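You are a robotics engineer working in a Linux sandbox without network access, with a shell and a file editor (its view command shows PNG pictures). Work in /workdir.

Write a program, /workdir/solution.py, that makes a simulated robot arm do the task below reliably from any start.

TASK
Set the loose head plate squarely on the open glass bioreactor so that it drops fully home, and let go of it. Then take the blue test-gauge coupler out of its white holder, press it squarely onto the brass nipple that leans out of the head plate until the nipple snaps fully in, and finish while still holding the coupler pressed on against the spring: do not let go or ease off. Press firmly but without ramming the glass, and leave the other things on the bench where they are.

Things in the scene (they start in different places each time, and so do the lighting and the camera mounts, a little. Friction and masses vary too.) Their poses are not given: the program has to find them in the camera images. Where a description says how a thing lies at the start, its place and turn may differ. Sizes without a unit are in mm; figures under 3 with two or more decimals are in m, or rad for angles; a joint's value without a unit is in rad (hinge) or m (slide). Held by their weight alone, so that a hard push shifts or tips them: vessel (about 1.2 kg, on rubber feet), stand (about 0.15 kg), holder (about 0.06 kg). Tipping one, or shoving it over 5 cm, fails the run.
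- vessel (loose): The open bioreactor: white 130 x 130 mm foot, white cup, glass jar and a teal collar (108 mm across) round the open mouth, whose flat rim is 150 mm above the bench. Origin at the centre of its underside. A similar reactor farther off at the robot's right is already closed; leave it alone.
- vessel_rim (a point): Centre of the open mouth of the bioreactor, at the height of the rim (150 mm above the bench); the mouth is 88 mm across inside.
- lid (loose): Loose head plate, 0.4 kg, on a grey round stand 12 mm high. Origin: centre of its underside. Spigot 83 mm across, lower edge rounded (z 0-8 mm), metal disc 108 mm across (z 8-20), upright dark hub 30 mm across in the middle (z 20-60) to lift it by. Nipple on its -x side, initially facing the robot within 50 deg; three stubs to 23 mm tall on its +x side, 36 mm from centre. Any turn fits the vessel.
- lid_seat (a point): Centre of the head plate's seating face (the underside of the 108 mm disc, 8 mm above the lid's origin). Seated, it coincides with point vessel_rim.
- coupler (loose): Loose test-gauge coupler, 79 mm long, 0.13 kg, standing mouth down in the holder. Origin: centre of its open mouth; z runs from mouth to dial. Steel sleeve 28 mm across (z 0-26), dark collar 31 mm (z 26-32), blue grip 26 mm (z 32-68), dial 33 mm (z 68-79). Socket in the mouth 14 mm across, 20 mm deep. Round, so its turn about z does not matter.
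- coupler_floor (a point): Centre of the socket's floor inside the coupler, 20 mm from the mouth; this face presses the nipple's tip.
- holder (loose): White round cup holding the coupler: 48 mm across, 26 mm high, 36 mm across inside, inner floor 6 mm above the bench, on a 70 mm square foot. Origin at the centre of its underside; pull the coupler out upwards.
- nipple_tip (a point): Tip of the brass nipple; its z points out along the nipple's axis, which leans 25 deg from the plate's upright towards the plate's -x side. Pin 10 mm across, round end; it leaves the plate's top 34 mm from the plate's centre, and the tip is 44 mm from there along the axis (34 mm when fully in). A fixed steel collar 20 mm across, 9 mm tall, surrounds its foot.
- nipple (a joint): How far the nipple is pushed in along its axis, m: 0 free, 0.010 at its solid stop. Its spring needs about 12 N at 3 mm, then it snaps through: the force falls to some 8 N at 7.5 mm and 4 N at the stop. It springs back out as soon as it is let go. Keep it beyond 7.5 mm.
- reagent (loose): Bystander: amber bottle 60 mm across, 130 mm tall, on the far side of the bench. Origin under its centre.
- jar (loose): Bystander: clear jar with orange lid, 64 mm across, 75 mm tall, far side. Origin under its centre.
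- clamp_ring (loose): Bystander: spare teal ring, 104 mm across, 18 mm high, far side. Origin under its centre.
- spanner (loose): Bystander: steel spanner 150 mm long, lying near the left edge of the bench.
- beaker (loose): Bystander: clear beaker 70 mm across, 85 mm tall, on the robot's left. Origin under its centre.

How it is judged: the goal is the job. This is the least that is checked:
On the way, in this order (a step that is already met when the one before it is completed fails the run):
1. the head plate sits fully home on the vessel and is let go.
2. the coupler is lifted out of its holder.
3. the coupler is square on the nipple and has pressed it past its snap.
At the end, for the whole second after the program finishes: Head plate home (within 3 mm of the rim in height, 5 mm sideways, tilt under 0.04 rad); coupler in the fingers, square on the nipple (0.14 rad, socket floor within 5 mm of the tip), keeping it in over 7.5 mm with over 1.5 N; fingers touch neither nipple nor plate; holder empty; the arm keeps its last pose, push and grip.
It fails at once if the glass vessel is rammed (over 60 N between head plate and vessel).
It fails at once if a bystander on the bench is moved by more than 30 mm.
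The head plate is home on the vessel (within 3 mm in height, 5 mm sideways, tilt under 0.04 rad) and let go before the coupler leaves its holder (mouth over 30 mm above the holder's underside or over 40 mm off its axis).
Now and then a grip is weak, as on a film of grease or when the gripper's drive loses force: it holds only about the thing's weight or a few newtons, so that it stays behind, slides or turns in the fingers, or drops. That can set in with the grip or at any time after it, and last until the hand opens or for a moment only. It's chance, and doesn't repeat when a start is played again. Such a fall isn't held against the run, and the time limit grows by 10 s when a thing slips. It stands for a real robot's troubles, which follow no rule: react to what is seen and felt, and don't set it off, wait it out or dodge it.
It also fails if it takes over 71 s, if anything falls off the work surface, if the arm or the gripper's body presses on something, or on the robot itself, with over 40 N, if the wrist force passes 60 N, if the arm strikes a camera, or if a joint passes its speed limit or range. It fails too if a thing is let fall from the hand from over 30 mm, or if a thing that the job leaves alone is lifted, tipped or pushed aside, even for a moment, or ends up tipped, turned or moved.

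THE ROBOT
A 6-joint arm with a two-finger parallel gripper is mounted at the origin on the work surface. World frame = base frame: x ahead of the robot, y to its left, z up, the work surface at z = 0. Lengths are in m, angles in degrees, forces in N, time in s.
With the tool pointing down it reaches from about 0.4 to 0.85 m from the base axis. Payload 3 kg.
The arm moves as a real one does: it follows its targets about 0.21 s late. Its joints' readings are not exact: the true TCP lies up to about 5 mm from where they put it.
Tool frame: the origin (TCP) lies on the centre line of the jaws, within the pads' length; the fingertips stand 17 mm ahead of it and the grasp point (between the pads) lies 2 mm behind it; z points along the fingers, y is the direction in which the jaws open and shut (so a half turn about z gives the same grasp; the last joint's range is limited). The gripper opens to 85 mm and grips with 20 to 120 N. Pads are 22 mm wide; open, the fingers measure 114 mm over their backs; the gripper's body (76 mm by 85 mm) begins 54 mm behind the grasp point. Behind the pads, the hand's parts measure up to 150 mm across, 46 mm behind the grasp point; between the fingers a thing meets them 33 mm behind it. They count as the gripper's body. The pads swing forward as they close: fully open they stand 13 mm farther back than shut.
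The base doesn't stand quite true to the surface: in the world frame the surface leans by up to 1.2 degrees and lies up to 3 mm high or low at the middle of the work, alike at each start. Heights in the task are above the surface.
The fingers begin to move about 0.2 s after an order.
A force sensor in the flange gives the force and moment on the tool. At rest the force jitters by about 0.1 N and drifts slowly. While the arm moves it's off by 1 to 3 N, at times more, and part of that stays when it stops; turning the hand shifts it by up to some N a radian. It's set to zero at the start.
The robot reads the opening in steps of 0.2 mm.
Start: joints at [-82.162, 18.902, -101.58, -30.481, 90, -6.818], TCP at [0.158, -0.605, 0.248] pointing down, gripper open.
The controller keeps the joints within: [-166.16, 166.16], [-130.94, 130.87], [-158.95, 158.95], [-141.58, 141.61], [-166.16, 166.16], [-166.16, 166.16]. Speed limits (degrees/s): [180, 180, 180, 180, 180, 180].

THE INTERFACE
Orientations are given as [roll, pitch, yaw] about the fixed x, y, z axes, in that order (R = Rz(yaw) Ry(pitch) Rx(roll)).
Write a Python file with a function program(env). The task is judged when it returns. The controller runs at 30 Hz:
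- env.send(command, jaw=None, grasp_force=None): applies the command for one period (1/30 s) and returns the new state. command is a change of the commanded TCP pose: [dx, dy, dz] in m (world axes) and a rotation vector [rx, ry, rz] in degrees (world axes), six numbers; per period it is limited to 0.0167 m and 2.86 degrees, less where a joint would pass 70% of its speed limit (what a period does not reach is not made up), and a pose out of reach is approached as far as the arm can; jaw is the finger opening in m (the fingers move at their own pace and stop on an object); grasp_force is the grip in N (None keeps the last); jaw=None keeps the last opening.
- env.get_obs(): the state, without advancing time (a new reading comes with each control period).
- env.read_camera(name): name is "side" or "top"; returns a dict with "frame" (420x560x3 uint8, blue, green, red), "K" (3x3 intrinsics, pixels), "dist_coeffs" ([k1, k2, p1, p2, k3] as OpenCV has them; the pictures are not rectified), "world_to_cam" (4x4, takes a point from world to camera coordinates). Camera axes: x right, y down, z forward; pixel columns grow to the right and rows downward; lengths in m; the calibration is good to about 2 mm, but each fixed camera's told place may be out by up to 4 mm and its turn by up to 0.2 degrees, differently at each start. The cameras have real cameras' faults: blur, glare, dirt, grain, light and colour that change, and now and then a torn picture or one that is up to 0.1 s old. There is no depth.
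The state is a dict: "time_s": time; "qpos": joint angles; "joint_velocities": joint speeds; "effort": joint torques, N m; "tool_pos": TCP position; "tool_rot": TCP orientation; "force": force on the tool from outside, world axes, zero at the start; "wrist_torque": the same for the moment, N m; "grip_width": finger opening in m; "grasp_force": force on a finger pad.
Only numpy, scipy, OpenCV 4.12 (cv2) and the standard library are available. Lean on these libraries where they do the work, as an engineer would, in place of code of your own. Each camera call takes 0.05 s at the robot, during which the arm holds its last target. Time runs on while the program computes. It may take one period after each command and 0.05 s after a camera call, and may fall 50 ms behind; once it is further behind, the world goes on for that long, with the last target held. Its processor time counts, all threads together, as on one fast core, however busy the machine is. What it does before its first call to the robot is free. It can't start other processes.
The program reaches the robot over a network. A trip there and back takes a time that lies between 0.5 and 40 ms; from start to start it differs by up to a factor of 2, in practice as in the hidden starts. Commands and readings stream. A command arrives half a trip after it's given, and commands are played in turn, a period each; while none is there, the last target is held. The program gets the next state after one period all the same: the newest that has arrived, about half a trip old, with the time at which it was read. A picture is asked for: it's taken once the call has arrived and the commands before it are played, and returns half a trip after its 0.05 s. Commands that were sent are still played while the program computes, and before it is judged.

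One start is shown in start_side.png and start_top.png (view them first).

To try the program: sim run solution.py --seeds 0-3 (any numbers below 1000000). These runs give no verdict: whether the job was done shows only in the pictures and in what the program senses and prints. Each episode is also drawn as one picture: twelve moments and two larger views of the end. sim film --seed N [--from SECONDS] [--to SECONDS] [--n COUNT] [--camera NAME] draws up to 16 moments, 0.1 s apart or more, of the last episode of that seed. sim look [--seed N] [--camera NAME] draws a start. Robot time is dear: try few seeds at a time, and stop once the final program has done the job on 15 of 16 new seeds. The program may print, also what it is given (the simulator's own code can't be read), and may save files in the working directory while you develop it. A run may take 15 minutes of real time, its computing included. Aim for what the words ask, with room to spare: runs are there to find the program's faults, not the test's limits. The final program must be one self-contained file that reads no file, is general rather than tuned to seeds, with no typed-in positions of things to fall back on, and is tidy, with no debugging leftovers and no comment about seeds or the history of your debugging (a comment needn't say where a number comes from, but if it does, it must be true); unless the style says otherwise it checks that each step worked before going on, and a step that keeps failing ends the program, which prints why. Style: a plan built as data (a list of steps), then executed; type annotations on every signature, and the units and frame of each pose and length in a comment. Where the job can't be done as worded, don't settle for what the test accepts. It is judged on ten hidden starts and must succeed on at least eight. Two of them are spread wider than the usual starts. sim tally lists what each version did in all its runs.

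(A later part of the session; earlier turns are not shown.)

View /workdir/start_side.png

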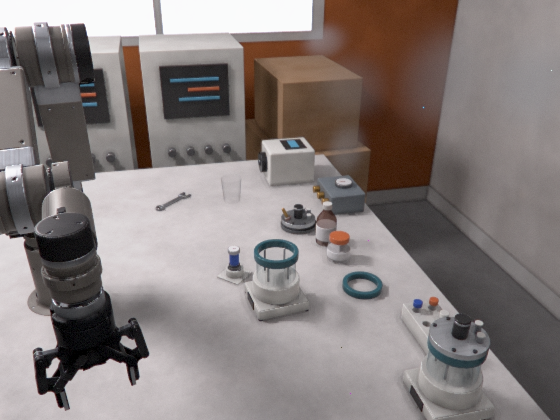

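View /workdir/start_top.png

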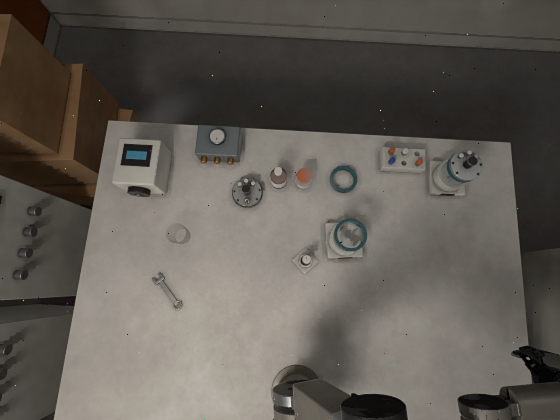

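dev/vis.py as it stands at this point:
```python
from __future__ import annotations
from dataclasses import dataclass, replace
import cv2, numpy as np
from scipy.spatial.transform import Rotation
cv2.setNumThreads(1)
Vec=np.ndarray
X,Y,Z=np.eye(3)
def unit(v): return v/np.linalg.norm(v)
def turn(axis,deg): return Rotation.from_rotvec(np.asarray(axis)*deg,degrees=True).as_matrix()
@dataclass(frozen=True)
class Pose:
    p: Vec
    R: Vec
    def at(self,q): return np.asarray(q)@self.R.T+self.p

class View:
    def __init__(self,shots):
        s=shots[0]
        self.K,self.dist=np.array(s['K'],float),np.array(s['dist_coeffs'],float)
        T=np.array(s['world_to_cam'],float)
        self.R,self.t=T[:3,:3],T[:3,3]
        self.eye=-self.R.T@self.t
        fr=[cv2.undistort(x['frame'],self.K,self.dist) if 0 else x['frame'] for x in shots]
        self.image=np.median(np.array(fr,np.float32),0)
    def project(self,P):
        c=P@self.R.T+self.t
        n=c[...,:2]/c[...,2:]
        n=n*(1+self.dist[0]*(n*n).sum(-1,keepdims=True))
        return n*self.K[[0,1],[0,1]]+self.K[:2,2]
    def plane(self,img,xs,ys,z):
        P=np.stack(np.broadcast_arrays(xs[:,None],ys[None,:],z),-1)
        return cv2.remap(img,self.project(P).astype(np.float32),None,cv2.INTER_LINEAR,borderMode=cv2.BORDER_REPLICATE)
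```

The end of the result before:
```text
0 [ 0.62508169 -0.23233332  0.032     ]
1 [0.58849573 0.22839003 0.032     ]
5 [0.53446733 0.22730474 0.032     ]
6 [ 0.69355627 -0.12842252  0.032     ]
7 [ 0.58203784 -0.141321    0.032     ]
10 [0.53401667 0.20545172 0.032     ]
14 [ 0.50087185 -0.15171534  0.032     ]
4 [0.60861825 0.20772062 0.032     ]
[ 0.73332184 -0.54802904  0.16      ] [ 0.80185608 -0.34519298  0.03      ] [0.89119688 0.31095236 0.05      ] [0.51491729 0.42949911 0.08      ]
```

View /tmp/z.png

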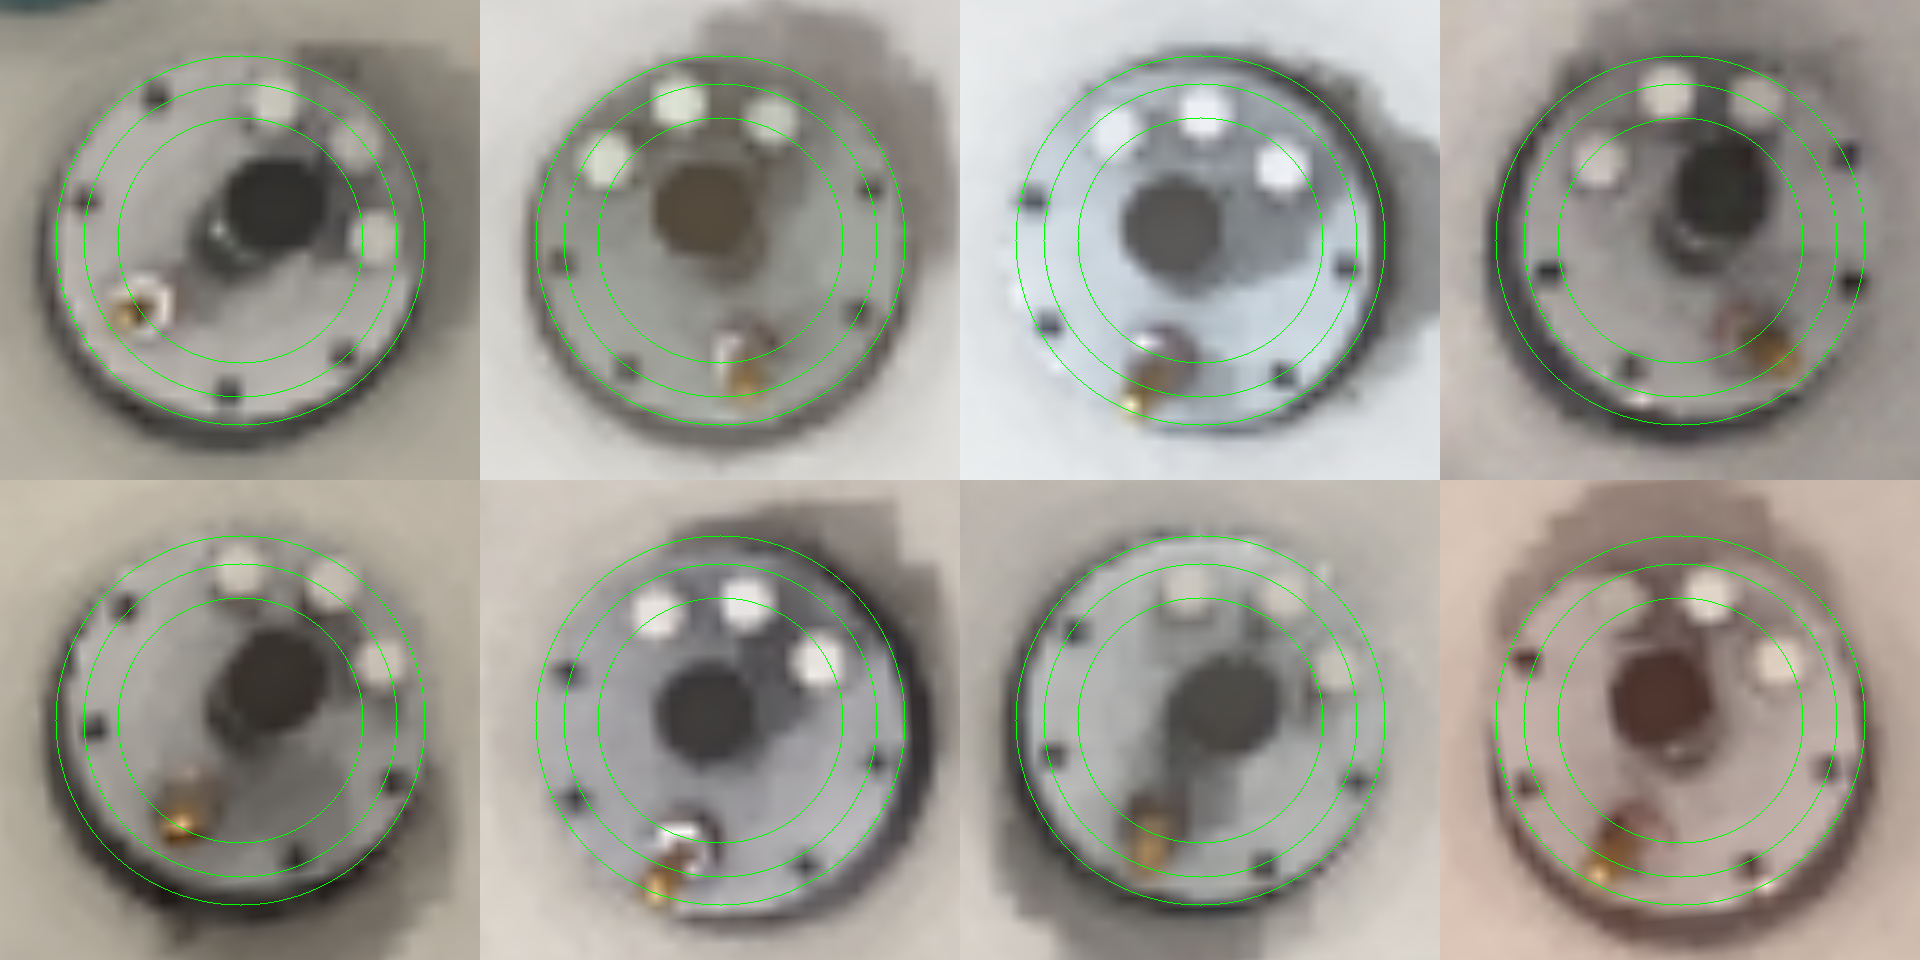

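```bash
cd /workdir; cat >> dev/vis.py <<'E'

@dataclass(frozen=True)
class Part:
    foot: tuple
    radius: float
    length: float
    layer: int
    wall: int
    cap: int
    axis: tuple=(0,0,1)
    bore: float=0.
    inner: int=0
LEAN=np.radians(25)
NA=(-np.sin(LEAN),0,np.cos(LEAN))
def polar(r,deg,z): return (r*np.cos(np.radians(deg)),r*np.sin(np.radians(deg)),z)
def lid_model(g,stand=True):
    P=[Part((0,0,0),41.5,8,1,3,3),Part((0,0,8),54,12,2,4,5),
       Part((0,0,20),15,40,4,6,6),Part((0,0,g['bz']),15.2,g['bh'],4,7,7),Part((0,0,g['bz']+g['bh']),15,60-g['bz']-g['bh'],4,6,8),
       Part((-34,0,20),10,9,4,9,10,NA),Part(tuple(np.array((-34,0,20))+9*np.array(NA)),5,34,5,11,11,NA)]
    P+=[Part(polar(g['br'],a,20),g['bd'],g['bl'],3,12,12) for a in (90,-90,g['ba'],-g['ba'],45,-45)]
    P+=[Part(polar(36,g[f'a{i}'],20),g['sr'],g[f'h{i}'],4,13,14+i) for i in range(3)]
    if stand: P+=[Part((0,0,-12),g['st'],12,0,1,2)]
    return P
G=dict(bz=54,bh=3,br=45,bd=3.5,bl=2,ba=135,a0=-45,a1=0,a2=45,sr=7,h0=20,h1=23,h2=20,st=56)
def vessel_model(g): return [Part((0,0,-g['h']),g['ro'],g['h'],0,1,2,bore=g['ri'],inner=3)]
GV=dict(h=18,ro=54,ri=44)
def coupler_model(holder=True):
    P=[Part((0,0,0),14,26,1,1,1),Part((0,0,26),15.5,6,2,2,2),Part((0,0,32),13,36,3,3,3),Part((0,0,68),16.5,11,4,4,5)]
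    if holder: P=[Part((0,0,-3),24,23,0,6,7),Part((0,0,20),18,0,0,8,8),Part((0,0,18),14,8,1,1,1)]+P[1:]
    return P
SS=4
ANG=np.linspace(0,2*np.pi,32,endpoint=False)
CIRC=np.c_[np.cos(ANG),np.sin(ANG)]
def rims(model):
    out=[]
    for p in model:
        a=np.array(p.axis,float); u=np.cross(Y,a); c=CIRC@np.array([u,Y])
        f=np.array(p.foot,float)
        out.append([f+h*a+r*c for r in (p.radius,p.bore) for h in (0,p.length)])
    return np.array(out)/1000
def paint(view,model,R,pose,org,size):
    px=np.rint(((view.project(pose.at(R))-org+.5)*SS-.5)*16).astype(np.int32)
    eye=(view.eye-pose.p)@pose.R*1000
    up=1 if eye[2]>0 else -1
    lab=np.zeros((size[1]*SS,size[0]*SS),np.uint8)
    for i in sorted(range(len(model)),key=lambda i:(up*model[i].layer,np.dot(eye[:2],model[i].foot[:2]))):
        p=model[i]
        cv2.fillConvexPoly(lab,cv2.convexHull(px[i,:2].reshape(-1,2)),p.wall,shift=4)
        cv2.fillConvexPoly(lab,px[i,int(up>0)],p.cap,shift=4)
        if p.bore:
            a=np.zeros_like(lab);b=a.copy()
            cv2.fillConvexPoly(a,px[i,3],1,shift=4);cv2.fillConvexPoly(b,px[i,2],1,shift=4)
            lab[a>0]=p.inner; lab[(a&b)>0]=0
    return lab
def band(im): return im-cv2.GaussianBlur(im,(0,0),2.0,borderType=cv2.BORDER_REPLICATE)
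def soften(im): return band(cv2.GaussianBlur(im,(0,0),.8,borderType=cv2.BORDER_REPLICATE))
class Patch:
    def __init__(s,view,model,pose,margin=7):
        s.view,s.model,s.R=view,model,rims(model)
        px=view.project(pose.at(s.R)).reshape(-1,2)
        s.org=np.floor(px.min(0)).astype(int)-margin
        s.size=np.ceil(px.max(0)).astype(int)+margin-s.org
        crop=cv2.getRectSubPix if 0 else None
        rows=np.clip(np.arange(s.size[1])+s.org[1],0,view.image.shape[0]-1); cols=np.clip(np.arange(s.size[0])+s.org[0],0,view.image.shape[1]-1)
        s.raw=view.image[np.ix_(rows,cols)]
        s.seen=band(cv2.GaussianBlur(s.raw,(0,0),.5))
        s.n=1+max(max(p.wall,p.cap,p.inner) for p in model)
        s.cell=(np.arange(s.size[1]*SS)[:,None]//SS*s.size[0]+np.arange(s.size[0]*SS)//SS)*s.n
    def cover(s,pose):
        lab=paint(s.view,s.model,s.R,pose,s.org,s.size)
        return np.bincount((s.cell+lab).ravel(),minlength=s.size.prod()*s.n).reshape(s.size[1],s.size[0],s.n)[...,1:].astype(np.float32)/SS**2
    def match(s,pose,robust=2):
        cov=s.cover(pose)
        m=cv2.dilate((cov.sum(2)>0).astype(np.uint8),np.ones((5,5),np.uint8))>0
        A=soften(cov)[m]; y=s.seen[m]
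        w=np.ones(len(y),np.float32)
        for _ in range(robust):
            Aw=A*w[:,None]
            col=np.linalg.solve(Aw.T@A+.02*np.eye(A.shape[1]),Aw.T@y)
            r=y-A@col; e=(r*r).sum(1)
            w=(1/(1+e/(4*np.median(e)+1))).astype(np.float32)
        return 1-e.sum()/(y*y).sum(),col.astype(np.float32),m,A,r,w
    def refine(s,pose,axes=(),iters=6):
        v=s.view
        for _ in range(iters):
            score,col,m,A,r,w=s.match(pose)
            pred=np.zeros_like(s.seen); pred[m]=A@col
            mm=((pose.p@v.R.T+v.t)[2])/v.K[0,0]
            full=soften(s.cover(pose)@col)
            J=[-np.gradient(full,axis=1)[m],-np.gradient(full,axis=0)[m]]
            for a in axes:
                d=s.cover(Pose(pose.p,turn(a,2)@pose.R))-s.cover(Pose(pose.p,turn(a,-2)@pose.R))
                J.append(soften(d@col)[m]/4)
            Aw=A*w[:,None]; Pm=np.linalg.solve(Aw.T@A+.02*np.eye(A.shape[1]),Aw.T)
            J=np.array([((j-A@(Pm@j))*np.sqrt(w)[:,None]).ravel() for j in J])
            rw=(r*np.sqrt(w)[:,None]).ravel()
            H=J@J.T+1e-3*np.eye(len(J))
            step=np.linalg.solve(H,J@rw)
            step[:2]=np.clip(step[:2],-1.5,1.5); step[2:]=np.clip(step[2:],-5,5)
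            R=pose.R
            for a,d in zip(axes,step[2:]): R=turn(a,d)@R
            pose=Pose(pose.p+mm*step[:2]@v.R[:2],R)
            if np.abs(step[:2]).max()<.03 and np.abs(step).max()<.15: break
        sig=np.sqrt(np.diag(np.linalg.inv(H))*rw.var())
        return pose,score,sig,col

XS=np.arange(.25,.93,.003); YS=np.arange(-.48,.48,.003)
def ringk(a,b):
    n=int(b/3)+1; r=np.hypot(*np.mgrid[-n:n+1,-n:n+1])*3
    k=((r>=a)&(r<=b)).astype(np.float32); return k/k.sum()
def ring(v,f,z,a,b): return cv2.filter2D(v.plane(f,XS,YS,z),-1,ringk(a,b))
def features(v):
    L=np.log(v.image+8)
    small=cv2.resize(v.image,None,fx=.25,fy=.25,interpolation=cv2.INTER_AREA).astype(np.uint8)
    bg=cv2.resize(cv2.medianBlur(small,21),v.image.shape[1::-1]).astype(np.float32)
    L=L-np.log(bg+8)
    b,g,r=cv2.split(L)
    return dict(teal=np.minimum(g,b)-r,blue=b-np.maximum(g,r),dark=-(b+g+r)/3)
def peaks(S,n):
    i,j=np.nonzero(S==cv2.dilate(S,np.ones((9,9),np.uint8)))
    o=np.argsort(-S[i,j])[:n]
    return [(XS[i[k]],YS[j[k]],S[i[k],j[k]]) for k in o]
def sat(f,c): return np.tanh(np.maximum(f,0)/c)
def grow(a,n=5): return cv2.GaussianBlur(cv2.dilate(a,np.ones((n,n),np.uint8)),(0,0),1.5)
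def vessel_map(t,s):
    ft,fs=sat(t.f['teal'],.15),sat(s.f['teal'],.15)
    a=ring(t,ft,.15,45,53)-ring(t,ft,.15,0,34)
    b=ring(s,fs,.145,45,53)
    return np.maximum(a,0)*grow(b)
def lid_map(t,s,z):
    a=ring(t,t.f['dark'],z+.058,0,13)-ring(t,t.f['dark'],z+.05,24,36)
    b=ring(s,s.f['dark'],z+.04,0,14)
    return sat(a,.6)*grow(sat(b,.8))*(1-sat(ring(t,t.f['teal'],z+.058,0,13),.3))
def coupler_map(t,s):
    a=ring(t,t.f['dark'],.08,16,21)-ring(t,t.f['dark'],.085,0,13)
    b=ring(s,s.f['blue'],.058,0,12)
    return (sat(a,.1)+.2)*(grow(sat(b,.15))+.2)
E
cat > dev/t2.py <<'E'
import sys; sys.path.insert(0,'dev')
from vis import *
import pickle,time
np.set_printoptions(precision=3,suppress=True,linewidth=200)
def load(s):
    d=pickle.load(open(f'data/s{s}.pkl','rb')); V=View(d['top']),View(d['side'])
    for v in V: v.f=features(v)
    return V
if __name__=='__main__':
  for s in range(16):
    t0=time.process_time();t,sd=load(s)
    print(s,*[np.array(peaks(S,3)).ravel() for S in (vessel_map(t,sd),lid_map(t,sd,.012),coupler_map(t,sd))],round(time.process_time()-t0,2),sep='\n   ')
E
OMP_NUM_THREADS=1 python3 dev/t2.py
```

```text
0
   [ 0.655  0.153  0.381  0.778 -0.108  0.057  0.655  0.06   0.046]
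   [ 0.625 -0.237  0.765  0.424  0.018  0.346  0.787  0.372  0.265]
   [ 0.421  0.042  1.413  0.805 -0.324  1.295  0.832 -0.315  1.276]
   0.23
1
   [ 0.46  -0.168  0.529  0.847  0.231  0.088  0.787 -0.03   0.074]
   [0.589 0.225 0.65  0.778 0.291 0.47  0.778 0.339 0.427]
   [ 0.445  0.03   1.37   0.811 -0.321  1.35   0.892 -0.411  1.298]
   0.19
2
   [ 0.628  0.189  0.772  0.718 -0.171  0.043  0.625  0.096  0.041]
   [ 0.625 -0.258  0.83   0.793  0.372  0.442  0.493 -0.018  0.422]
   [ 0.505  0.003  1.43   0.829 -0.291  1.318  0.832 -0.318  1.239]
   0.24
3
   [0.619 0.114 0.625 0.913 0.414 0.089 0.913 0.477 0.086]
   [ 0.61  -0.27   0.694  0.781  0.264  0.469  0.418 -0.021  0.416]
   [ 0.43  -0.003  1.391  0.814 -0.324  1.282  0.418 -0.045  1.187]
   0.21
4
   [ 0.52  -0.279  0.588  0.61  -0.294  0.056  0.589 -0.333  0.054]
   [0.607 0.204 0.739 0.778 0.282 0.495 0.928 0.228 0.443]
   [ 0.823 -0.318  1.38   0.901  0.429  0.984  0.901  0.306  0.921]
   0.17
5
   [ 0.406 -0.147  0.679  0.907  0.018  0.178  0.904 -0.081  0.163]
   [0.532 0.228 0.751 0.457 0.021 0.403 0.541 0.171 0.393]
   [ 0.457  0.048  1.339  0.829 -0.315  1.325  0.82  -0.288  1.23 ]
   0.17
6
   [0.508 0.288 0.631 0.853 0.201 0.179 0.859 0.159 0.124]
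   [ 0.697 -0.138  0.737  0.928 -0.216  0.707  0.928 -0.117  0.688]
   [ 0.901 -0.393  1.376  0.901  0.243  1.284  0.901  0.303  1.261]
   0.17
7
   [ 0.589  0.279  0.768  0.757 -0.093  0.054  0.568  0.189  0.05 ]
   [ 0.586 -0.147  0.739  0.784  0.315  0.378  0.784  0.366  0.377]
   [ 0.415 -0.054  1.308  0.823 -0.291  1.216  0.811 -0.321  0.968]
   0.15
8
   [ 0.55   0.297  0.854  0.532  0.207  0.051  0.775 -0.099  0.047]
   [ 0.601 -0.195  0.729  0.928  0.222  0.716  0.928  0.033  0.553]
   [ 0.424 -0.09   1.399  0.829 -0.318  1.388  0.811 -0.33   1.319]
   0.17
9
   [ 0.631  0.24   0.793  0.76  -0.159  0.054  0.577  0.168  0.044]
   [ 0.652 -0.243  0.714  0.787  0.369  0.328  0.493 -0.024  0.318]
   [ 0.502 -0.036  1.383  0.802 -0.321  1.203  0.829 -0.285  1.11 ]
   0.18
10
   [ 0.475 -0.336  0.646  0.739 -0.105  0.085  0.784 -0.033  0.074]
   [0.532 0.204 0.786 0.52  0.144 0.507 0.556 0.15  0.494]
   [ 0.478 -0.006  1.371  0.823 -0.285  1.235  0.871  0.357  1.112]
   0.17
11
   [ 0.412 -0.279  0.337  0.907  0.054  0.028  0.82   0.225  0.023]
   [ 0.631  0.285  0.584  0.694 -0.249  0.21   0.781  0.378  0.209]
   [ 0.829 -0.315  1.128  0.82  -0.282  0.906  0.898  0.441  0.787]
   0.14
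12
   [0.565 0.336 0.879 0.901 0.063 0.153 0.802 0.057 0.119]
   [ 0.619 -0.159  0.729  0.778  0.309  0.487  0.781  0.363  0.468]
   [ 0.448  0.075  1.434  0.826 -0.312  1.374  0.82  -0.285  1.357]
   0.16
13
   [ 0.637 -0.102  0.542  0.838  0.318  0.089  0.928  0.357  0.086]
   [ 0.523  0.303  0.576  0.505  0.24   0.336  0.49  -0.018  0.333]
   [ 0.91   0.432  1.3    0.496  0.006  1.292  0.826 -0.324  1.215]
   0.19
14
   [ 0.58   0.117  0.744  0.823 -0.063  0.068  0.802  0.081  0.061]
   [ 0.502 -0.153  0.674  0.928  0.213  0.45   0.784  0.267  0.4  ]
   [ 0.412  0.06   1.361  0.829 -0.315  1.309  0.814 -0.324  1.239]
   0.17
15
   [0.472 0.336 0.871 0.79  0.081 0.06  0.784 0.204 0.048]
   [ 0.472 -0.231  0.762  0.784  0.354  0.508  0.433 -0.249  0.426]
   [ 0.574  0.108  1.434  0.562  0.081  1.192  0.826 -0.312  1.073]
   0.17
```

```bash
cd /workdir; cat > dev/t3.py <<'E'
import sys; sys.path.insert(0,'dev')
from t2 import *
D=[];DV=[]
for s in range(16):
    V=load(s); t,sd=V
    x,y,_=peaks(lid_map(t,sd,.012),1)[0]
    p=Pose(np.array([x,y,.012]),np.eye(3)); M=lid_model(G)
    t0=time.process_time()
    P=Patch(t,M,p); p,_,_,_=P.refine(p,(),3)
    yaws=np.arange(-90,91,10); sc=[P.match(Pose(p.p,turn(Z,a)),1)[0] for a in yaws]
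    p=Pose(p.p,turn(Z,yaws[np.argmax(sc)]))
    o=[]
    for v in V:
        q,sc_,sig,col=Patch(v,M,p).refine(p,(Z,),8); D.append((v,q))
        o+=[q.p*1000,round(np.degrees(np.arctan2(q.R[1,0],q.R[0,0])),1),round(float(sc_),2),sig[2:]]
    print(s,*o,round(time.process_time()-t0,2))
    x,y,_=peaks(vessel_map(t,sd),1)[0]; p=Pose(np.array([x,y,.15]),np.eye(3))
    for v in V:
        q,sc_,sig,col=Patch(v,vessel_model(GV),p).refine(p,(),8); DV.append((v,q)); print('     ',q.p*1000,sc_)
def tot(mk,g,D): return np.mean([Patch(v,mk(g),q).match(q,1)[0] for v,q in D])
for mk,g,DD,ax in ((lid_model,G,D,(Z,)),(vessel_model,GV,DV,())):
  for it in range(3):
    for k in g:
        st=(2 if k[0]=='a' or k=='ba' else 1)*(1 if it<2 else .5)
        c=[g[k]+st*d for d in (-3,-2,-1,0,1,2,3)]; c=[a for a in c if a>0 or k[0]=='a']
        g[k]=c[np.argmax([tot(mk,{**g,k:a},DD) for a in c])]
    DD[:]=[(v,Patch(v,mk(g),q).refine(q,ax)[0]) for v,q in DD]
    print(g,tot(mk,g,DD))
print([(round(np.degrees(np.arctan2(a[1].R[1,0],a[1].R[0,0])-np.arctan2(b[1].R[1,0],b[1].R[0,0])),1)) for a,b in zip(D[::2],D[1::2])])
T=[]
for (v,q),m in [(d,lid_model(G)) for d in D[:8]]+[(d,vessel_model(GV)) for d in DV[:4]]:
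    P=Patch(v,m,q); sc,col,mm,A,r,w=P.match(q); cov=P.cover(q)
    T.append(np.vstack([cv2.resize(np.clip(i,0,255).astype(np.uint8),(320,320),interpolation=cv2.INTER_CUBIC) for i in (P.raw,cv2.GaussianBlur(cov@col,(0,0),.6)+np.median(P.raw,(0,1)))]))
cv2.imwrite('/tmp/z.png',np.vstack([np.hstack(T[:6]),np.hstack(T[6:])]))
E
OMP_NUM_THREADS=1 python3 dev/t3.py
```

View /tmp/z.png

```text
0 [ 624.989 -231.842   12.018] -52.4 0.62 [0.127] [ 625.262 -231.91    14.274] -45.2 0.25 [0.155] 0.08
      [656.373 151.53  150.286] 0.5892282619009942
      [652.981 152.055 147.296] 0.6215719043795674
1 [587.42  228.99   11.673] 12.7 0.59 [0.139] [594.933 227.789  13.573] 9.2 0.34 [0.305] 0.06
      [ 459.967 -164.642  150.01 ] 0.5255464462008717
      [ 464.065 -173.266  142.234] 0.4076708049821536
2 [ 626.225 -254.879   12.202] -32.9 0.7 [0.112] [ 628.344 -256.662   11.533] -32.4 0.63 [0.074] 0.07
      [628.038 189.733 149.994] 0.7197406171732175
      [629.494 189.484 151.531] 0.7768153668191791
3 [ 607.536 -266.984   11.601] 57.4 0.51 [0.187] [ 609.942 -266.801   14.541] 61.0 0.25 [0.168] 0.08
      [617.768 114.703 149.786] 0.5934953630335885
      [618.691 111.594 145.388] 0.7231540504447482
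4 [605.198 208.849  11.719] -20.4 0.65 [0.136] [603.739 207.058   8.238] -21.6 0.71 [0.145] 0.05
      [ 522.532 -276.344  150.632] 0.6508048733970069
      [ 525.102 -281.499  147.422] 0.11836360413561053
5 [532.029 228.695  11.998] -10.9 0.52 [0.134] [530.327 228.305  13.199] -12.7 0.63 [0.157] 0.05
      [ 405.931 -146.292  149.977] 0.7121666690046333
      [ 404.706 -148.633  146.318] 0.6009701203818196
6 [ 696.034 -134.123   11.844] 21.1 0.67 [0.128] [ 700.399 -134.943   12.494] 22.5 0.69 [0.144] 0.05
      [508.409 288.01  150.08 ] 0.7298252053147766
      [512.957 287.007 150.335] 0.7546660096709971
7 [ 584.83  -144.628   11.795] -32.4 0.64 [0.144] [ 582.77  -145.47     8.511] -32.8 0.64 [0.088] 0.06
      [589.33  278.596 150.064] 0.6542163626671494
      [588.658 278.721 149.343] 0.5742275171346856
8 [ 601.643 -193.058   12.086] -29.4 0.55 [0.171] [ 602.227 -191.943   13.925] -17.1 0.26 [0.191] 0.06
      [551.99  299.301 150.341] 0.7637058139399974
      [552.02  295.008 147.237] 0.6924396258002949
9 [ 654.065 -238.786   12.464] -56.7 0.59 [0.131] [ 648.658 -236.545   15.223] -60.1 0.17 [0.269] 0.07
      [632.163 239.425 150.255] 0.7163860007270045
      [622.491 241.698 149.375] 0.6074880503199811
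10 [530.305 203.321  11.71 ] -14.3 0.64 [0.124] [524.682 204.395  12.494] -14.8 0.7 [0.127] 0.06
      [ 476.577 -334.798  150.269] 0.642709367382569
      [ 474.86  -335.407  151.003] 0.10768277511178759
11 [627.42  286.633  11.276] -6.2 0.68 [0.152] [631.566 286.724  14.535] -9.2 0.75 [0.202] 0.06
      [ 413.162 -277.478  150.278] 0.6622292097806413
      [ 417.377 -281.838  146.981] 0.6726442291802679
12 [ 620.784 -159.086   12.364] 25.3 0.63 [0.164] [ 620.206 -161.535    7.674] 24.1 0.47 [0.15] 0.07
      [565.376 336.069 150.076] 0.6636112741956949
      [562.009 336.174 148.924] 0.5877942844813382
13 [525.684 307.258  12.552] 46.7 0.66 [0.142] [518.305 310.341  14.928] 58.2 0.26 [0.268] 0.06
      [ 638.017 -102.481  150.187] 0.7365467806385088
      [ 633.071 -103.858  144.714] 0.6595807429624656
14 [ 500.943 -153.847   11.813] -28.6 0.62 [0.143] [ 501.652 -153.524   11.583] -19.5 0.25 [0.191] 0.07
      [580.376 119.773 150.065] 0.6962467450972851
      [581.828 113.96  145.196] 0.7362729336347513
15 [ 476.108 -237.05    12.756] 22.5 0.64 [0.134] [ 476.675 -236.861   12.883] 20.4 0.23 [0.224] 0.05
      [472.293 337.459 150.079] 0.7578688938434306
      [472.568 333.887 146.412] 0.793111926078385
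{'bz': 54, 'bh': 3, 'br': 46, 'bd': 4.5, 'bl': 5, 'ba': 131, 'a0': -45, 'a1': 0, 'a2': 43, 'sr': 7, 'h0': 18, 'h1': 23, 'h2': 18, 'st': 57} 0.5711593749132757
{'bz': 54, 'bh': 3, 'br': 46, 'bd': 3.5, 'bl': 5, 'ba': 131, 'a0': -45, 'a1': 0, 'a2': 43, 'sr': 7, 'h0': 17, 'h1': 23, 'h2': 17, 'st': 57} 0.5744010613446371
{'bz': 54.0, 'bh': 3.0, 'br': 46.0, 'bd': 3.0, 'bl': 6.0, 'ba': 132.0, 'a0': -45.0, 'a1': 0.0, 'a2': 43.0, 'sr': 6.5, 'h0': 17.0, 'h1': 22.0, 'h2': 16.5, 'st': 57.5} 0.5792740176017518
{'h': 17, 'ro': 53, 'ri': 44} 0.6717922986869964
{'h': 17, 'ro': 53, 'ri': 44} 0.6716625682498629
{'h': 17.0, 'ro': 52.5, 'ri': 44.0} 0.6738423082958133
[np.float64(-7.1), np.float64(3.2), np.float64(-0.7), np.float64(-3.1), np.float64(-0.4), np.float64(-0.3), np.float64(-1.1), np.float64(-0.1), np.float64(-11.8), np.float64(-4.6), np.float64(-0.9), np.float64(-2.3), np.float64(-1.1), np.float64(-11.4), np.float64(-9.8), np.float64(0.3)]
```

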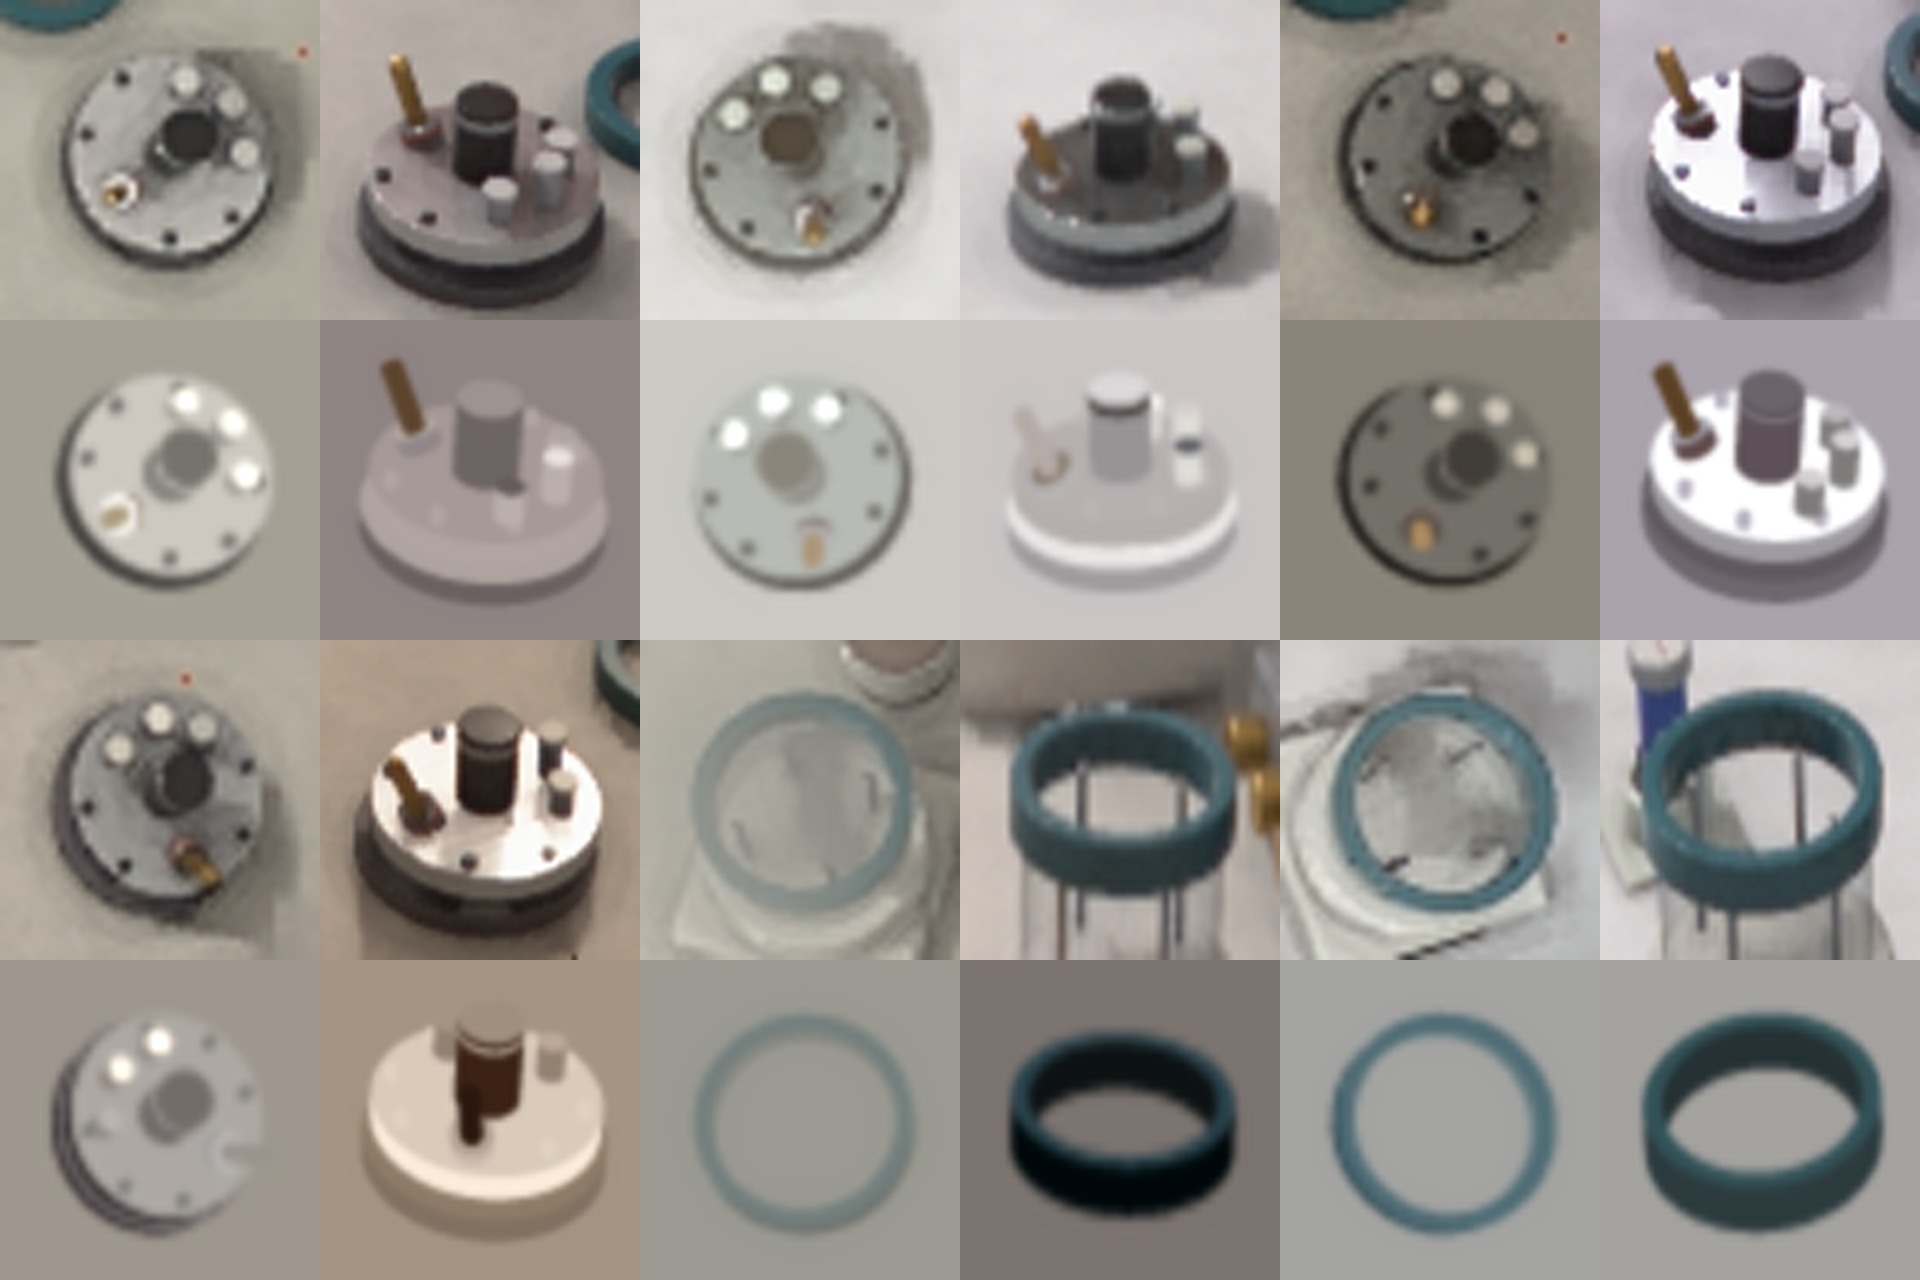

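```bash
cd /workdir; python3 - <<'E'
s=open('dev/vis.py').read()
s=s.replace("margin=7","margin=11")
s=s.replace("    def refine(s,","""    def slide(s,pose,reach=6):
        cov=s.cover(pose)
        i,j=np.nonzero(cv2.dilate((cov.sum(2)>0).astype(np.uint8),np.ones((5,5),np.uint8)))
        A=soften(cov)[i,j]
        Q=np.linalg.solve(np.linalg.cholesky(A.T@A+.05*np.eye(A.shape[1])),A.T).astype(np.float32)
        d=np.mgrid[-reach:reach+1,-reach:reach+1].reshape(2,-1)
        y=s.seen.reshape(-1,3).take((i*s.size[0]+j)[:,None]+d[1]*s.size[0]+d[0],axis=0,mode='clip').reshape(len(i),-1)
        sc=((Q@y)**2).sum(0).reshape(-1,3).sum(1)/(y*y).sum(0).reshape(-1,3).sum(1)
        v=s.view; mm=((pose.p@v.R.T+v.t)[2])/v.K[0,0]
        return Pose(pose.p+mm*d[:,sc.argmax()]@v.R[:2],pose.R),sc.max()
    def refine(s,""")
s=s.replace("G=dict(bz=54,bh=3,br=45,bd=3.5,bl=2,ba=135,a0=-45,a1=0,a2=45,sr=7,h0=20,h1=23,h2=20,st=56)","G=dict(bz=54,bh=3,br=46,bd=3.5,bl=3,ba=132,a0=-45,a1=0,a2=45,sr=7,h0=17,h1=23,h2=17,st=57)")
s=s.replace("-g['ba'],45,-45)","-g['ba'])")
open('dev/vis.py','w').write(s)
s=open('dev/t3.py').read()
s=s.replace("Patch(v,M,p).refine(p,","Patch(v,M,p).refine(Patch(v,M,p).slide(p)[0],").replace("(GV),p).refine(p,","(GV),p).refine(Patch(v,vessel_model(GV),p).slide(p)[0],")
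open('dev/t3.py','w').write(s)
E
OMP_NUM_THREADS=1 python3 dev/t3.py
cat > dev/t4.py <<'E'
import sys; sys.path.insert(0,'dev')
from t2 import *
M=coupler_model()
for s in range(16):
    V=load(s); t,sd=V
    S=coupler_map(t,sd); S[XS>.77]=0
    print(s)
    for x,y,k in peaks(S,4):
        p=Pose(np.array([x,y,.006]),np.eye(3)); o=[]
        for v in V:
            P=Patch(v,M,p); q,sc,sig,col=P.refine(P.slide(p,3 if v is t else 6)[0]); o+=[(q.p*1000).round(1),round(float(sc),2)]
        print('   %.2f'%k,*o,col[2])
E
OMP_NUM_THREADS=1 python3 dev/t4.py
```

```text
0 [ 625.474 -232.273   12.119] -53.1 0.69 [0.094] [ 623.352 -236.015    6.614] -52.6 0.7 [0.059] 0.07
      [656.414 151.527 150.295] 0.5884468663631408
      [652.939 152.069 147.302] 0.6229415390027286
1 [587.863 228.982  11.77 ] 13.2 0.6 [0.121] [595.034 223.939   6.028] 14.7 0.77 [0.149] 0.06
      [ 459.984 -164.612  150.014] 0.5246856636561295
      [ 465.365 -173.708  142.013] 0.5714061021516992
2 [ 626.556 -255.498   12.285] -32.7 0.74 [0.096] [ 628.517 -256.801   11.97 ] -31.6 0.67 [0.065] 0.07
      [628.038 189.733 149.994] 0.719671735383876
      [629.505 189.484 151.535] 0.7764860946465539
3 [ 608.076 -267.547   11.69 ] 14.9 0.66 [0.105] [ 608.429 -270.241    6.698] 15.8 0.68 [0.067] 0.09
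      [617.608 114.622 149.755] 0.5923528159665729
      [618.696 111.56  145.327] 0.7179294635079756
4 [605.441 208.974  11.776] -20.4 0.7 [0.107] [603.97  207.195   8.324] -19.8 0.76 [0.119] 0.05
      [ 522.591 -276.355  150.645] 0.6543846878900232
      [ 523.023 -283.991  142.072] 0.7561716583183102
5 [532.303 229.016  12.05 ] -11.7 0.55 [0.109] [530.222 228.723  13.624] -11.7 0.65 [0.138] 0.06
      [ 405.931 -146.291  149.977] 0.7121090589767128
      [ 404.741 -148.671  146.264] 0.6016836595292242
6 [ 696.384 -134.118   11.912] 21.3 0.73 [0.097] [ 700.345 -134.933   12.561] 22.1 0.71 [0.101] 0.06
      [508.409 288.009 150.08 ] 0.7297697195656736
      [513.292 286.894 150.27 ] 0.7519431886051213
7 [ 585.294 -144.96    11.891] -32.8 0.69 [0.116] [ 582.86  -145.499    8.82 ] -31.8 0.7 [0.074] 0.07
      [589.33  278.595 150.064] 0.6540922301992806
      [588.658 278.721 149.343] 0.5742142960896265
8 [ 601.776 -193.365   12.119] -28.5 0.57 [0.156] [ 603.24  -196.527    6.007] -25.2 0.65 [0.078] 0.08
      [551.969 299.249 150.338] 0.7656958431486914
      [552.239 294.965 147.252] 0.6852947087843744
9 [ 654.312 -239.171   12.518] -56.3 0.63 [0.11] [ 646.851 -240.539    7.72 ] -55.3 0.68 [0.055] 0.08
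      [632.164 239.425 150.255] 0.7163448999265069
      [622.293 241.8   149.474] 0.6229772469274595
10 [530.597 203.909  11.76 ] -15.7 0.68 [0.108] [524.673 204.594  12.809] -14.7 0.76 [0.108] 0.08
      [ 476.668 -334.742  150.285] 0.6413459359179683
      [ 472.696 -338.255  144.987] 0.7024722595067774
11 [627.852 287.061  11.376] -6.7 0.74 [0.107] [631.902 287.276  14.427] -5.0 0.8 [0.156] 0.08
      [ 413.14  -277.377  150.275] 0.6619573186716564
      [ 417.465 -281.874  146.95 ] 0.6753336021367863
12 [ 620.899 -159.257   12.388] 24.8 0.66 [0.141] [ 619.991 -161.451    7.755] 25.6 0.58 [0.09] 0.09
      [565.377 336.066 150.076] 0.6634730548242768
      [561.987 336.167 148.901] 0.5874801734472943
13 [525.752 307.425  12.567] 46.6 0.7 [0.125] [517.45  306.531   7.459] 48.0 0.69 [0.113] 0.07
      [ 638.018 -102.482  150.188] 0.7363088002282581
      [ 633.034 -103.856  144.701] 0.6607181031798022
14 [ 501.254 -154.051   11.869] -28.1 0.7 [0.106] [ 502.379 -158.208    3.372] -27.4 0.73 [0.061] 0.08
      [580.37  119.792 150.064] 0.69230322398918
      [581.783 113.944 145.146] 0.7338051568788941
15 [ 476.158 -237.17    12.764] 22.7 0.68 [0.116] [ 476.424 -241.508    4.017] 23.3 0.61 [0.095] 0.07
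      [472.292 337.458 150.079] 0.7578526649431573
      [472.495 333.892 146.387] 0.7884748592266544
{'bz': 53, 'bh': 4, 'br': 47, 'bd': 2.5, 'bl': 4, 'ba': 132, 'a0': -43, 'a1': 0, 'a2': 43, 'sr': 7, 'h0': 17, 'h1': 22, 'h2': 17, 'st': 58} 0.693477925859916
{'bz': 53, 'bh': 4, 'br': 47, 'bd': 2.5, 'bl': 4, 'ba': 132, 'a0': -43, 'a1': 0, 'a2': 43, 'sr': 7, 'h0': 17, 'h1': 22, 'h2': 17, 'st': 58} 0.693191207815137
{'bz': 53.0, 'bh': 3.5, 'br': 46.5, 'bd': 3.0, 'bl': 5.0, 'ba': 132.0, 'a0': -44.0, 'a1': 0.0, 'a2': 43.0, 'sr': 6.5, 'h0': 17.0, 'h1': 22.0, 'h2': 17.0, 'st': 58.0} 0.6945534132970219
{'h': 17, 'ro': 53, 'ri': 44} 0.7114082785918328
{'h': 17, 'ro': 53, 'ri': 44} 0.7112336806254127
{'h': 17.0, 'ro': 53.0, 'ri': 44.0} 0.7112618779270099
[np.float64(-0.8), np.float64(-0.4), np.float64(-0.9), np.float64(-1.2), np.float64(0.4), np.float64(-0.7), np.float64(-1.1), np.float64(-0.6), np.float64(-2.6), np.float64(-0.9), np.float64(-1.4), np.float64(-0.7), np.float64(-0.7), np.float64(-0.7), np.float64(-0.4), np.float64(-0.5)]
0
   1.41 [422.5  44.9   6.3] 0.46 [417.8  40.9   2.5] 0.74 [-105.82  -142.912 -149.173]
   1.06 [404.7 -17.7   4.4] 0.24 [413.8   3.5  24.5] 0.65 [-103.067 -137.914 -143.751]
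   0.70 [ 761.6 -224.4    8.2] 0.12 [ 732.4 -228.5   -9.1] 0.26 [7.589 6.375 2.078]
   0.70 [ 684.8 -213.4    4.7] 0.11 [ 706.4 -219.8    0.4] 0.14 [ 3.426  6.387 14.301]
1
   1.37 [445.6  36.8   6.2] 0.65 [452.2  26.    1.9] 0.41 [ -75.11  -108.879 -117.544]
   1.03 [454.3 -17.5   7.3] 0.16 [448.8   0.2  17.6] 0.38 [ -72.842 -104.898 -113.411]
   0.81 [ 489.5 -111.6    5.2] 0.25 [ 477.8 -102.9   19.4] 0.26 [11.221 12.071 14.999]
   0.69 [ 466.2 -102.7    9.4] 0.1 [ 445.7 -117.7   -8.7] 0.15 [37.95  39.461 40.246]
2
   1.43 [505.7   6.8   6.1] 0.66 [508.6   2.2   6.2] 0.59 [-112.318 -137.958 -147.377]
   1.22 [520.5 -48.1   8.9] 0.3 [503.6 -25.2  22.7] 0.52 [-109.769 -133.084 -141.664]
   0.73 [ 781.6 -237.7    9.2] 0.25 [ 749.5 -249.4   -7.5] 0.18 [17.423 15.811 14.086]
   0.66 [ 736.  -201.6    5.7] 0.29 [ 752.8 -217.9   10.5] 0.19 [ -8.904  -9.578 -12.885]
3
   1.39 [430.4   1.5   6.2] 0.47 [430.6  -5.3   2. ] 0.75 [ -82.482 -116.367 -130.157]
   1.19 [423.7 -55.8   6.9] 0.27 [425.9 -38.1  22.6] 0.64 [ -78.471 -109.991 -122.695]
   0.69 [ 572.3 -271.3    4.2] 0.28 [ 574.6 -279.8    0.4] 0.17 [26.248 27.423 27.061]
   0.63 [ 596.2 -337.2    6.1] 0.16 [ 585.5 -330.2    1.2] 0.16 [17.079 20.842 21.491]
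4
   0.78 [ 518.1 -223.8    3.6] 0.12 [ 535.8 -225.3    8.1] 0.22 [ -4.042  -4.377 -10.169]
   0.73 [ 749.1 -192.4    9. ] 0.15 [ 721.3 -191.6    6.5] 0.24 [-5.484 -4.516 -0.672]
   0.58 [ 675.4 -188.7    4.6] 0.14 [ 695.6 -202.3   -7.5] 0.2 [2.215 2.934 4.984]
   0.53 [ 581.5 -231.1    8.5] 0.15 [ 557.9 -241.    -6.4] 0.12 [ 9.124 10.624 12.422]
5
   1.34 [455.9  49.1   5.8] 0.61 [453.2  48.    4.3] 0.18 [-48.957 -59.272 -62.829]
   0.78 [ 706.3 -210.     5.4] 0.29 [ 722.8 -224.8   -4. ] 0.2 [-11.57  -12.048 -13.06 ]
   0.77 [ 758.2 -236.4    8.6] 0.2 [ 727.  -248.6   -7.3] 0.14 [33.481 33.25  34.691]
   0.69 [419.9 -86.1   8.2] 0.12 [418.6 -94.2  -3.1] 0.18 [51.145 55.131 56.687]
6
   1.11 [541.6 -35.4   6.7] 0.79 [545.3 -39.8   7.7] 0.76 [-77.622 -97.367 -94.649]
   0.49 [489.  445.6   2.8] 0.1 [517.2 456.9  13.2] 0.25 [11.442 11.476 11.733]
   0.48 [512.7 -59.8   5.1] 0.04 [511.1 -55.7   5.9] 0.08 [14.367 16.293 16.03 ]
   0.46 [781.1 397.8   8.3] 0.06 [746.5 400.6 -12.5] 0.37 [0.368 0.332 0.363]
7
   1.31 [418.5 -49.5   6.9] 0.7 [415.1 -54.2   5.7] 0.68 [ -98.7   -142.988 -131.758]
   0.76 [388.8 -96.2   3.2] 0.14 [412.  -78.3  21.6] 0.61 [ -95.247 -137.804 -126.92 ]
   0.55 [664.  333.8   6.2] 0.22 [687.1 329.3  20.2] 0.4 [-0.412 -0.332 -0.505]
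   0.47 [666.9 254.3   8.9] 0.21 [627.  244.6  -8.8] 0.33 [-4.218 -2.634 -2.469]
8
   1.40 [426.6 -87.2   6.4] 0.72 [426.4 -93.    1.6] 0.73 [ -61.758 -104.833 -113.782]
   0.91 [ 764.  -212.7    9.1] 0.16 [ 733.  -209.4    6.2] 0.21 [-8.152 -7.442 -5.694]
   0.77 [ 690.5 -220.3    5.5] 0.16 [ 710.9 -219.7   -4.4] 0.22 [10.654 10.505  7.111]
   0.77 [ 735.1 -170.7    7.9] 0.26 [ 737.4 -193.    -6.5] 0.22 [-6.783 -6.531 -4.314]
9
   1.38 [506.  -32.3   6.9] 0.75 [496.6 -35.8   4. ] 0.74 [ -99.884 -128.447 -134.108]
   0.95 [469.9 -47.6   4.2] 0.06 [494.  -50.6  13.7] 0.69 [ -97.844 -124.969 -130.04 ]
   0.90 [489.9 -84.5   5.3] 0.12 [490.7 -69.5  25.9] 0.59 [ -93.642 -118.296 -122.593]
   0.73 [ 779.1 -196.5    8.2] 0.31 [ 785.  -210.5   -4.2] 0.21 [-9.567 -8.704 -5.647]
10
   1.37 [481.6  -2.3   6.6] 0.56 [475.9  -5.2   6.6] 0.65 [-60.255 -85.111 -92.866]
   0.89 [485.1 -52.2   6.7] 0.14 [471.9 -32.5  24.5] 0.57 [-58.573 -82.582 -90.084]
   0.81 [ 760.3 -133.4    7.6] 0.31 [ 767.2 -144.8    0.7] 0.22 [-7.409 -6.209 -1.483]
   0.69 [551.  119.9   7.7] 0.1 [540.5 136.6  19.4] 0.19 [19.618 19.227 18.836]
11
   0.72 [ 757.9 -253.2    8.2] 0.26 [ 731.4 -256.3    2.6] 0.17 [-8.118 -8.127 -5.422]
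   0.67 [ 723.9 -220.2    8.2] 0.26 [ 727.7 -243.3   -5.8] 0.19 [-5.031 -4.714 -3.486]
   0.64 [453.9  23.1   6. ] 0.56 [458.5  20.3   6.4] 0.56 [-15.765 -60.751 -74.36 ]
   0.47 [ 780.2 -475.3    8.5] 0.14 [ 779.7 -485.3    0.6] 0.09 [13.072 14.891 17.946]
12
   1.43 [452.8  76.2   7. ] 0.54 [445.2  73.7   2.4] 0.75 [ -42.828  -98.251 -111.341]
   1.19 [432.7  51.2   7.2] 0.04 [442.2  52.5  15.8] 0.73 [ -44.381  -99.378 -112.172]
   0.71 [ 716.5 -185.7    3.2] 0.15 [ 744.4 -201.7   -4.9] 0.19 [3.448 3.453 5.736]
   0.71 [ 763.8 -184.2    4.8] 0.12 [ 764.9 -203.1   -5.1] 0.25 [ 0.651 -0.214 -1.879]
13
   1.29 [498.9  10.1   6.6] 0.61 [491.6   4.8   1.7] 0.72 [-78.339 -96.948 -96.039]
   0.56 [508.7 -46.5   6.6] 0.18 [511.3 -41.3  -0.8] 0.17 [7.979 8.502 8.45 ]
   0.55 [680.8 -50.1   8.6] 0.08 [650.8 -46.8  -5. ] 0.21 [7.561 7.998 7.556]
   0.53 [460.9 -34.3   4.4] 0.11 [486.5 -23.7  20.3] 0.66 [-77.413 -95.786 -95.037]
14
   1.36 [414.7  63.7   6.5] 0.26 [413.3  56.7   0.5] 0.72 [ -69.447 -111.793 -128.406]
   0.63 [ 707.1 -211.7    5.1] 0.11 [ 700.1 -197.8    6.5] 0.23 [-11.028 -10.295  -5.602]
   0.63 [616.  188.7   6. ] 0.18 [598.6 200.2  18.8] 0.29 [ -7.554  -8.888 -12.559]
   0.63 [399.   42.6   6.3] 0.05 [411.   36.3  13. ] 0.69 [ -68.181 -109.305 -125.361]
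15
   1.43 [575.2 112.4   6.3] 0.75 [575.3 106.6   4.1] 0.75 [ -61.505 -112.253 -132.579]
   1.19 [573.1  84.    8.3] 0.11 [570.5  84.9  17. ] 0.7 [ -61.07  -110.094 -129.631]
   0.75 [457.9 489.4   5.7] 0.33 [474.  471.6   2.8] 0.23 [-0.274 -0.592 -4.318]
   0.72 [ 745.7 -151.9    7.4] 0.18 [ 723.1 -149.8    4.3] 0.22 [-6.433 -6.353 -3.508]
```

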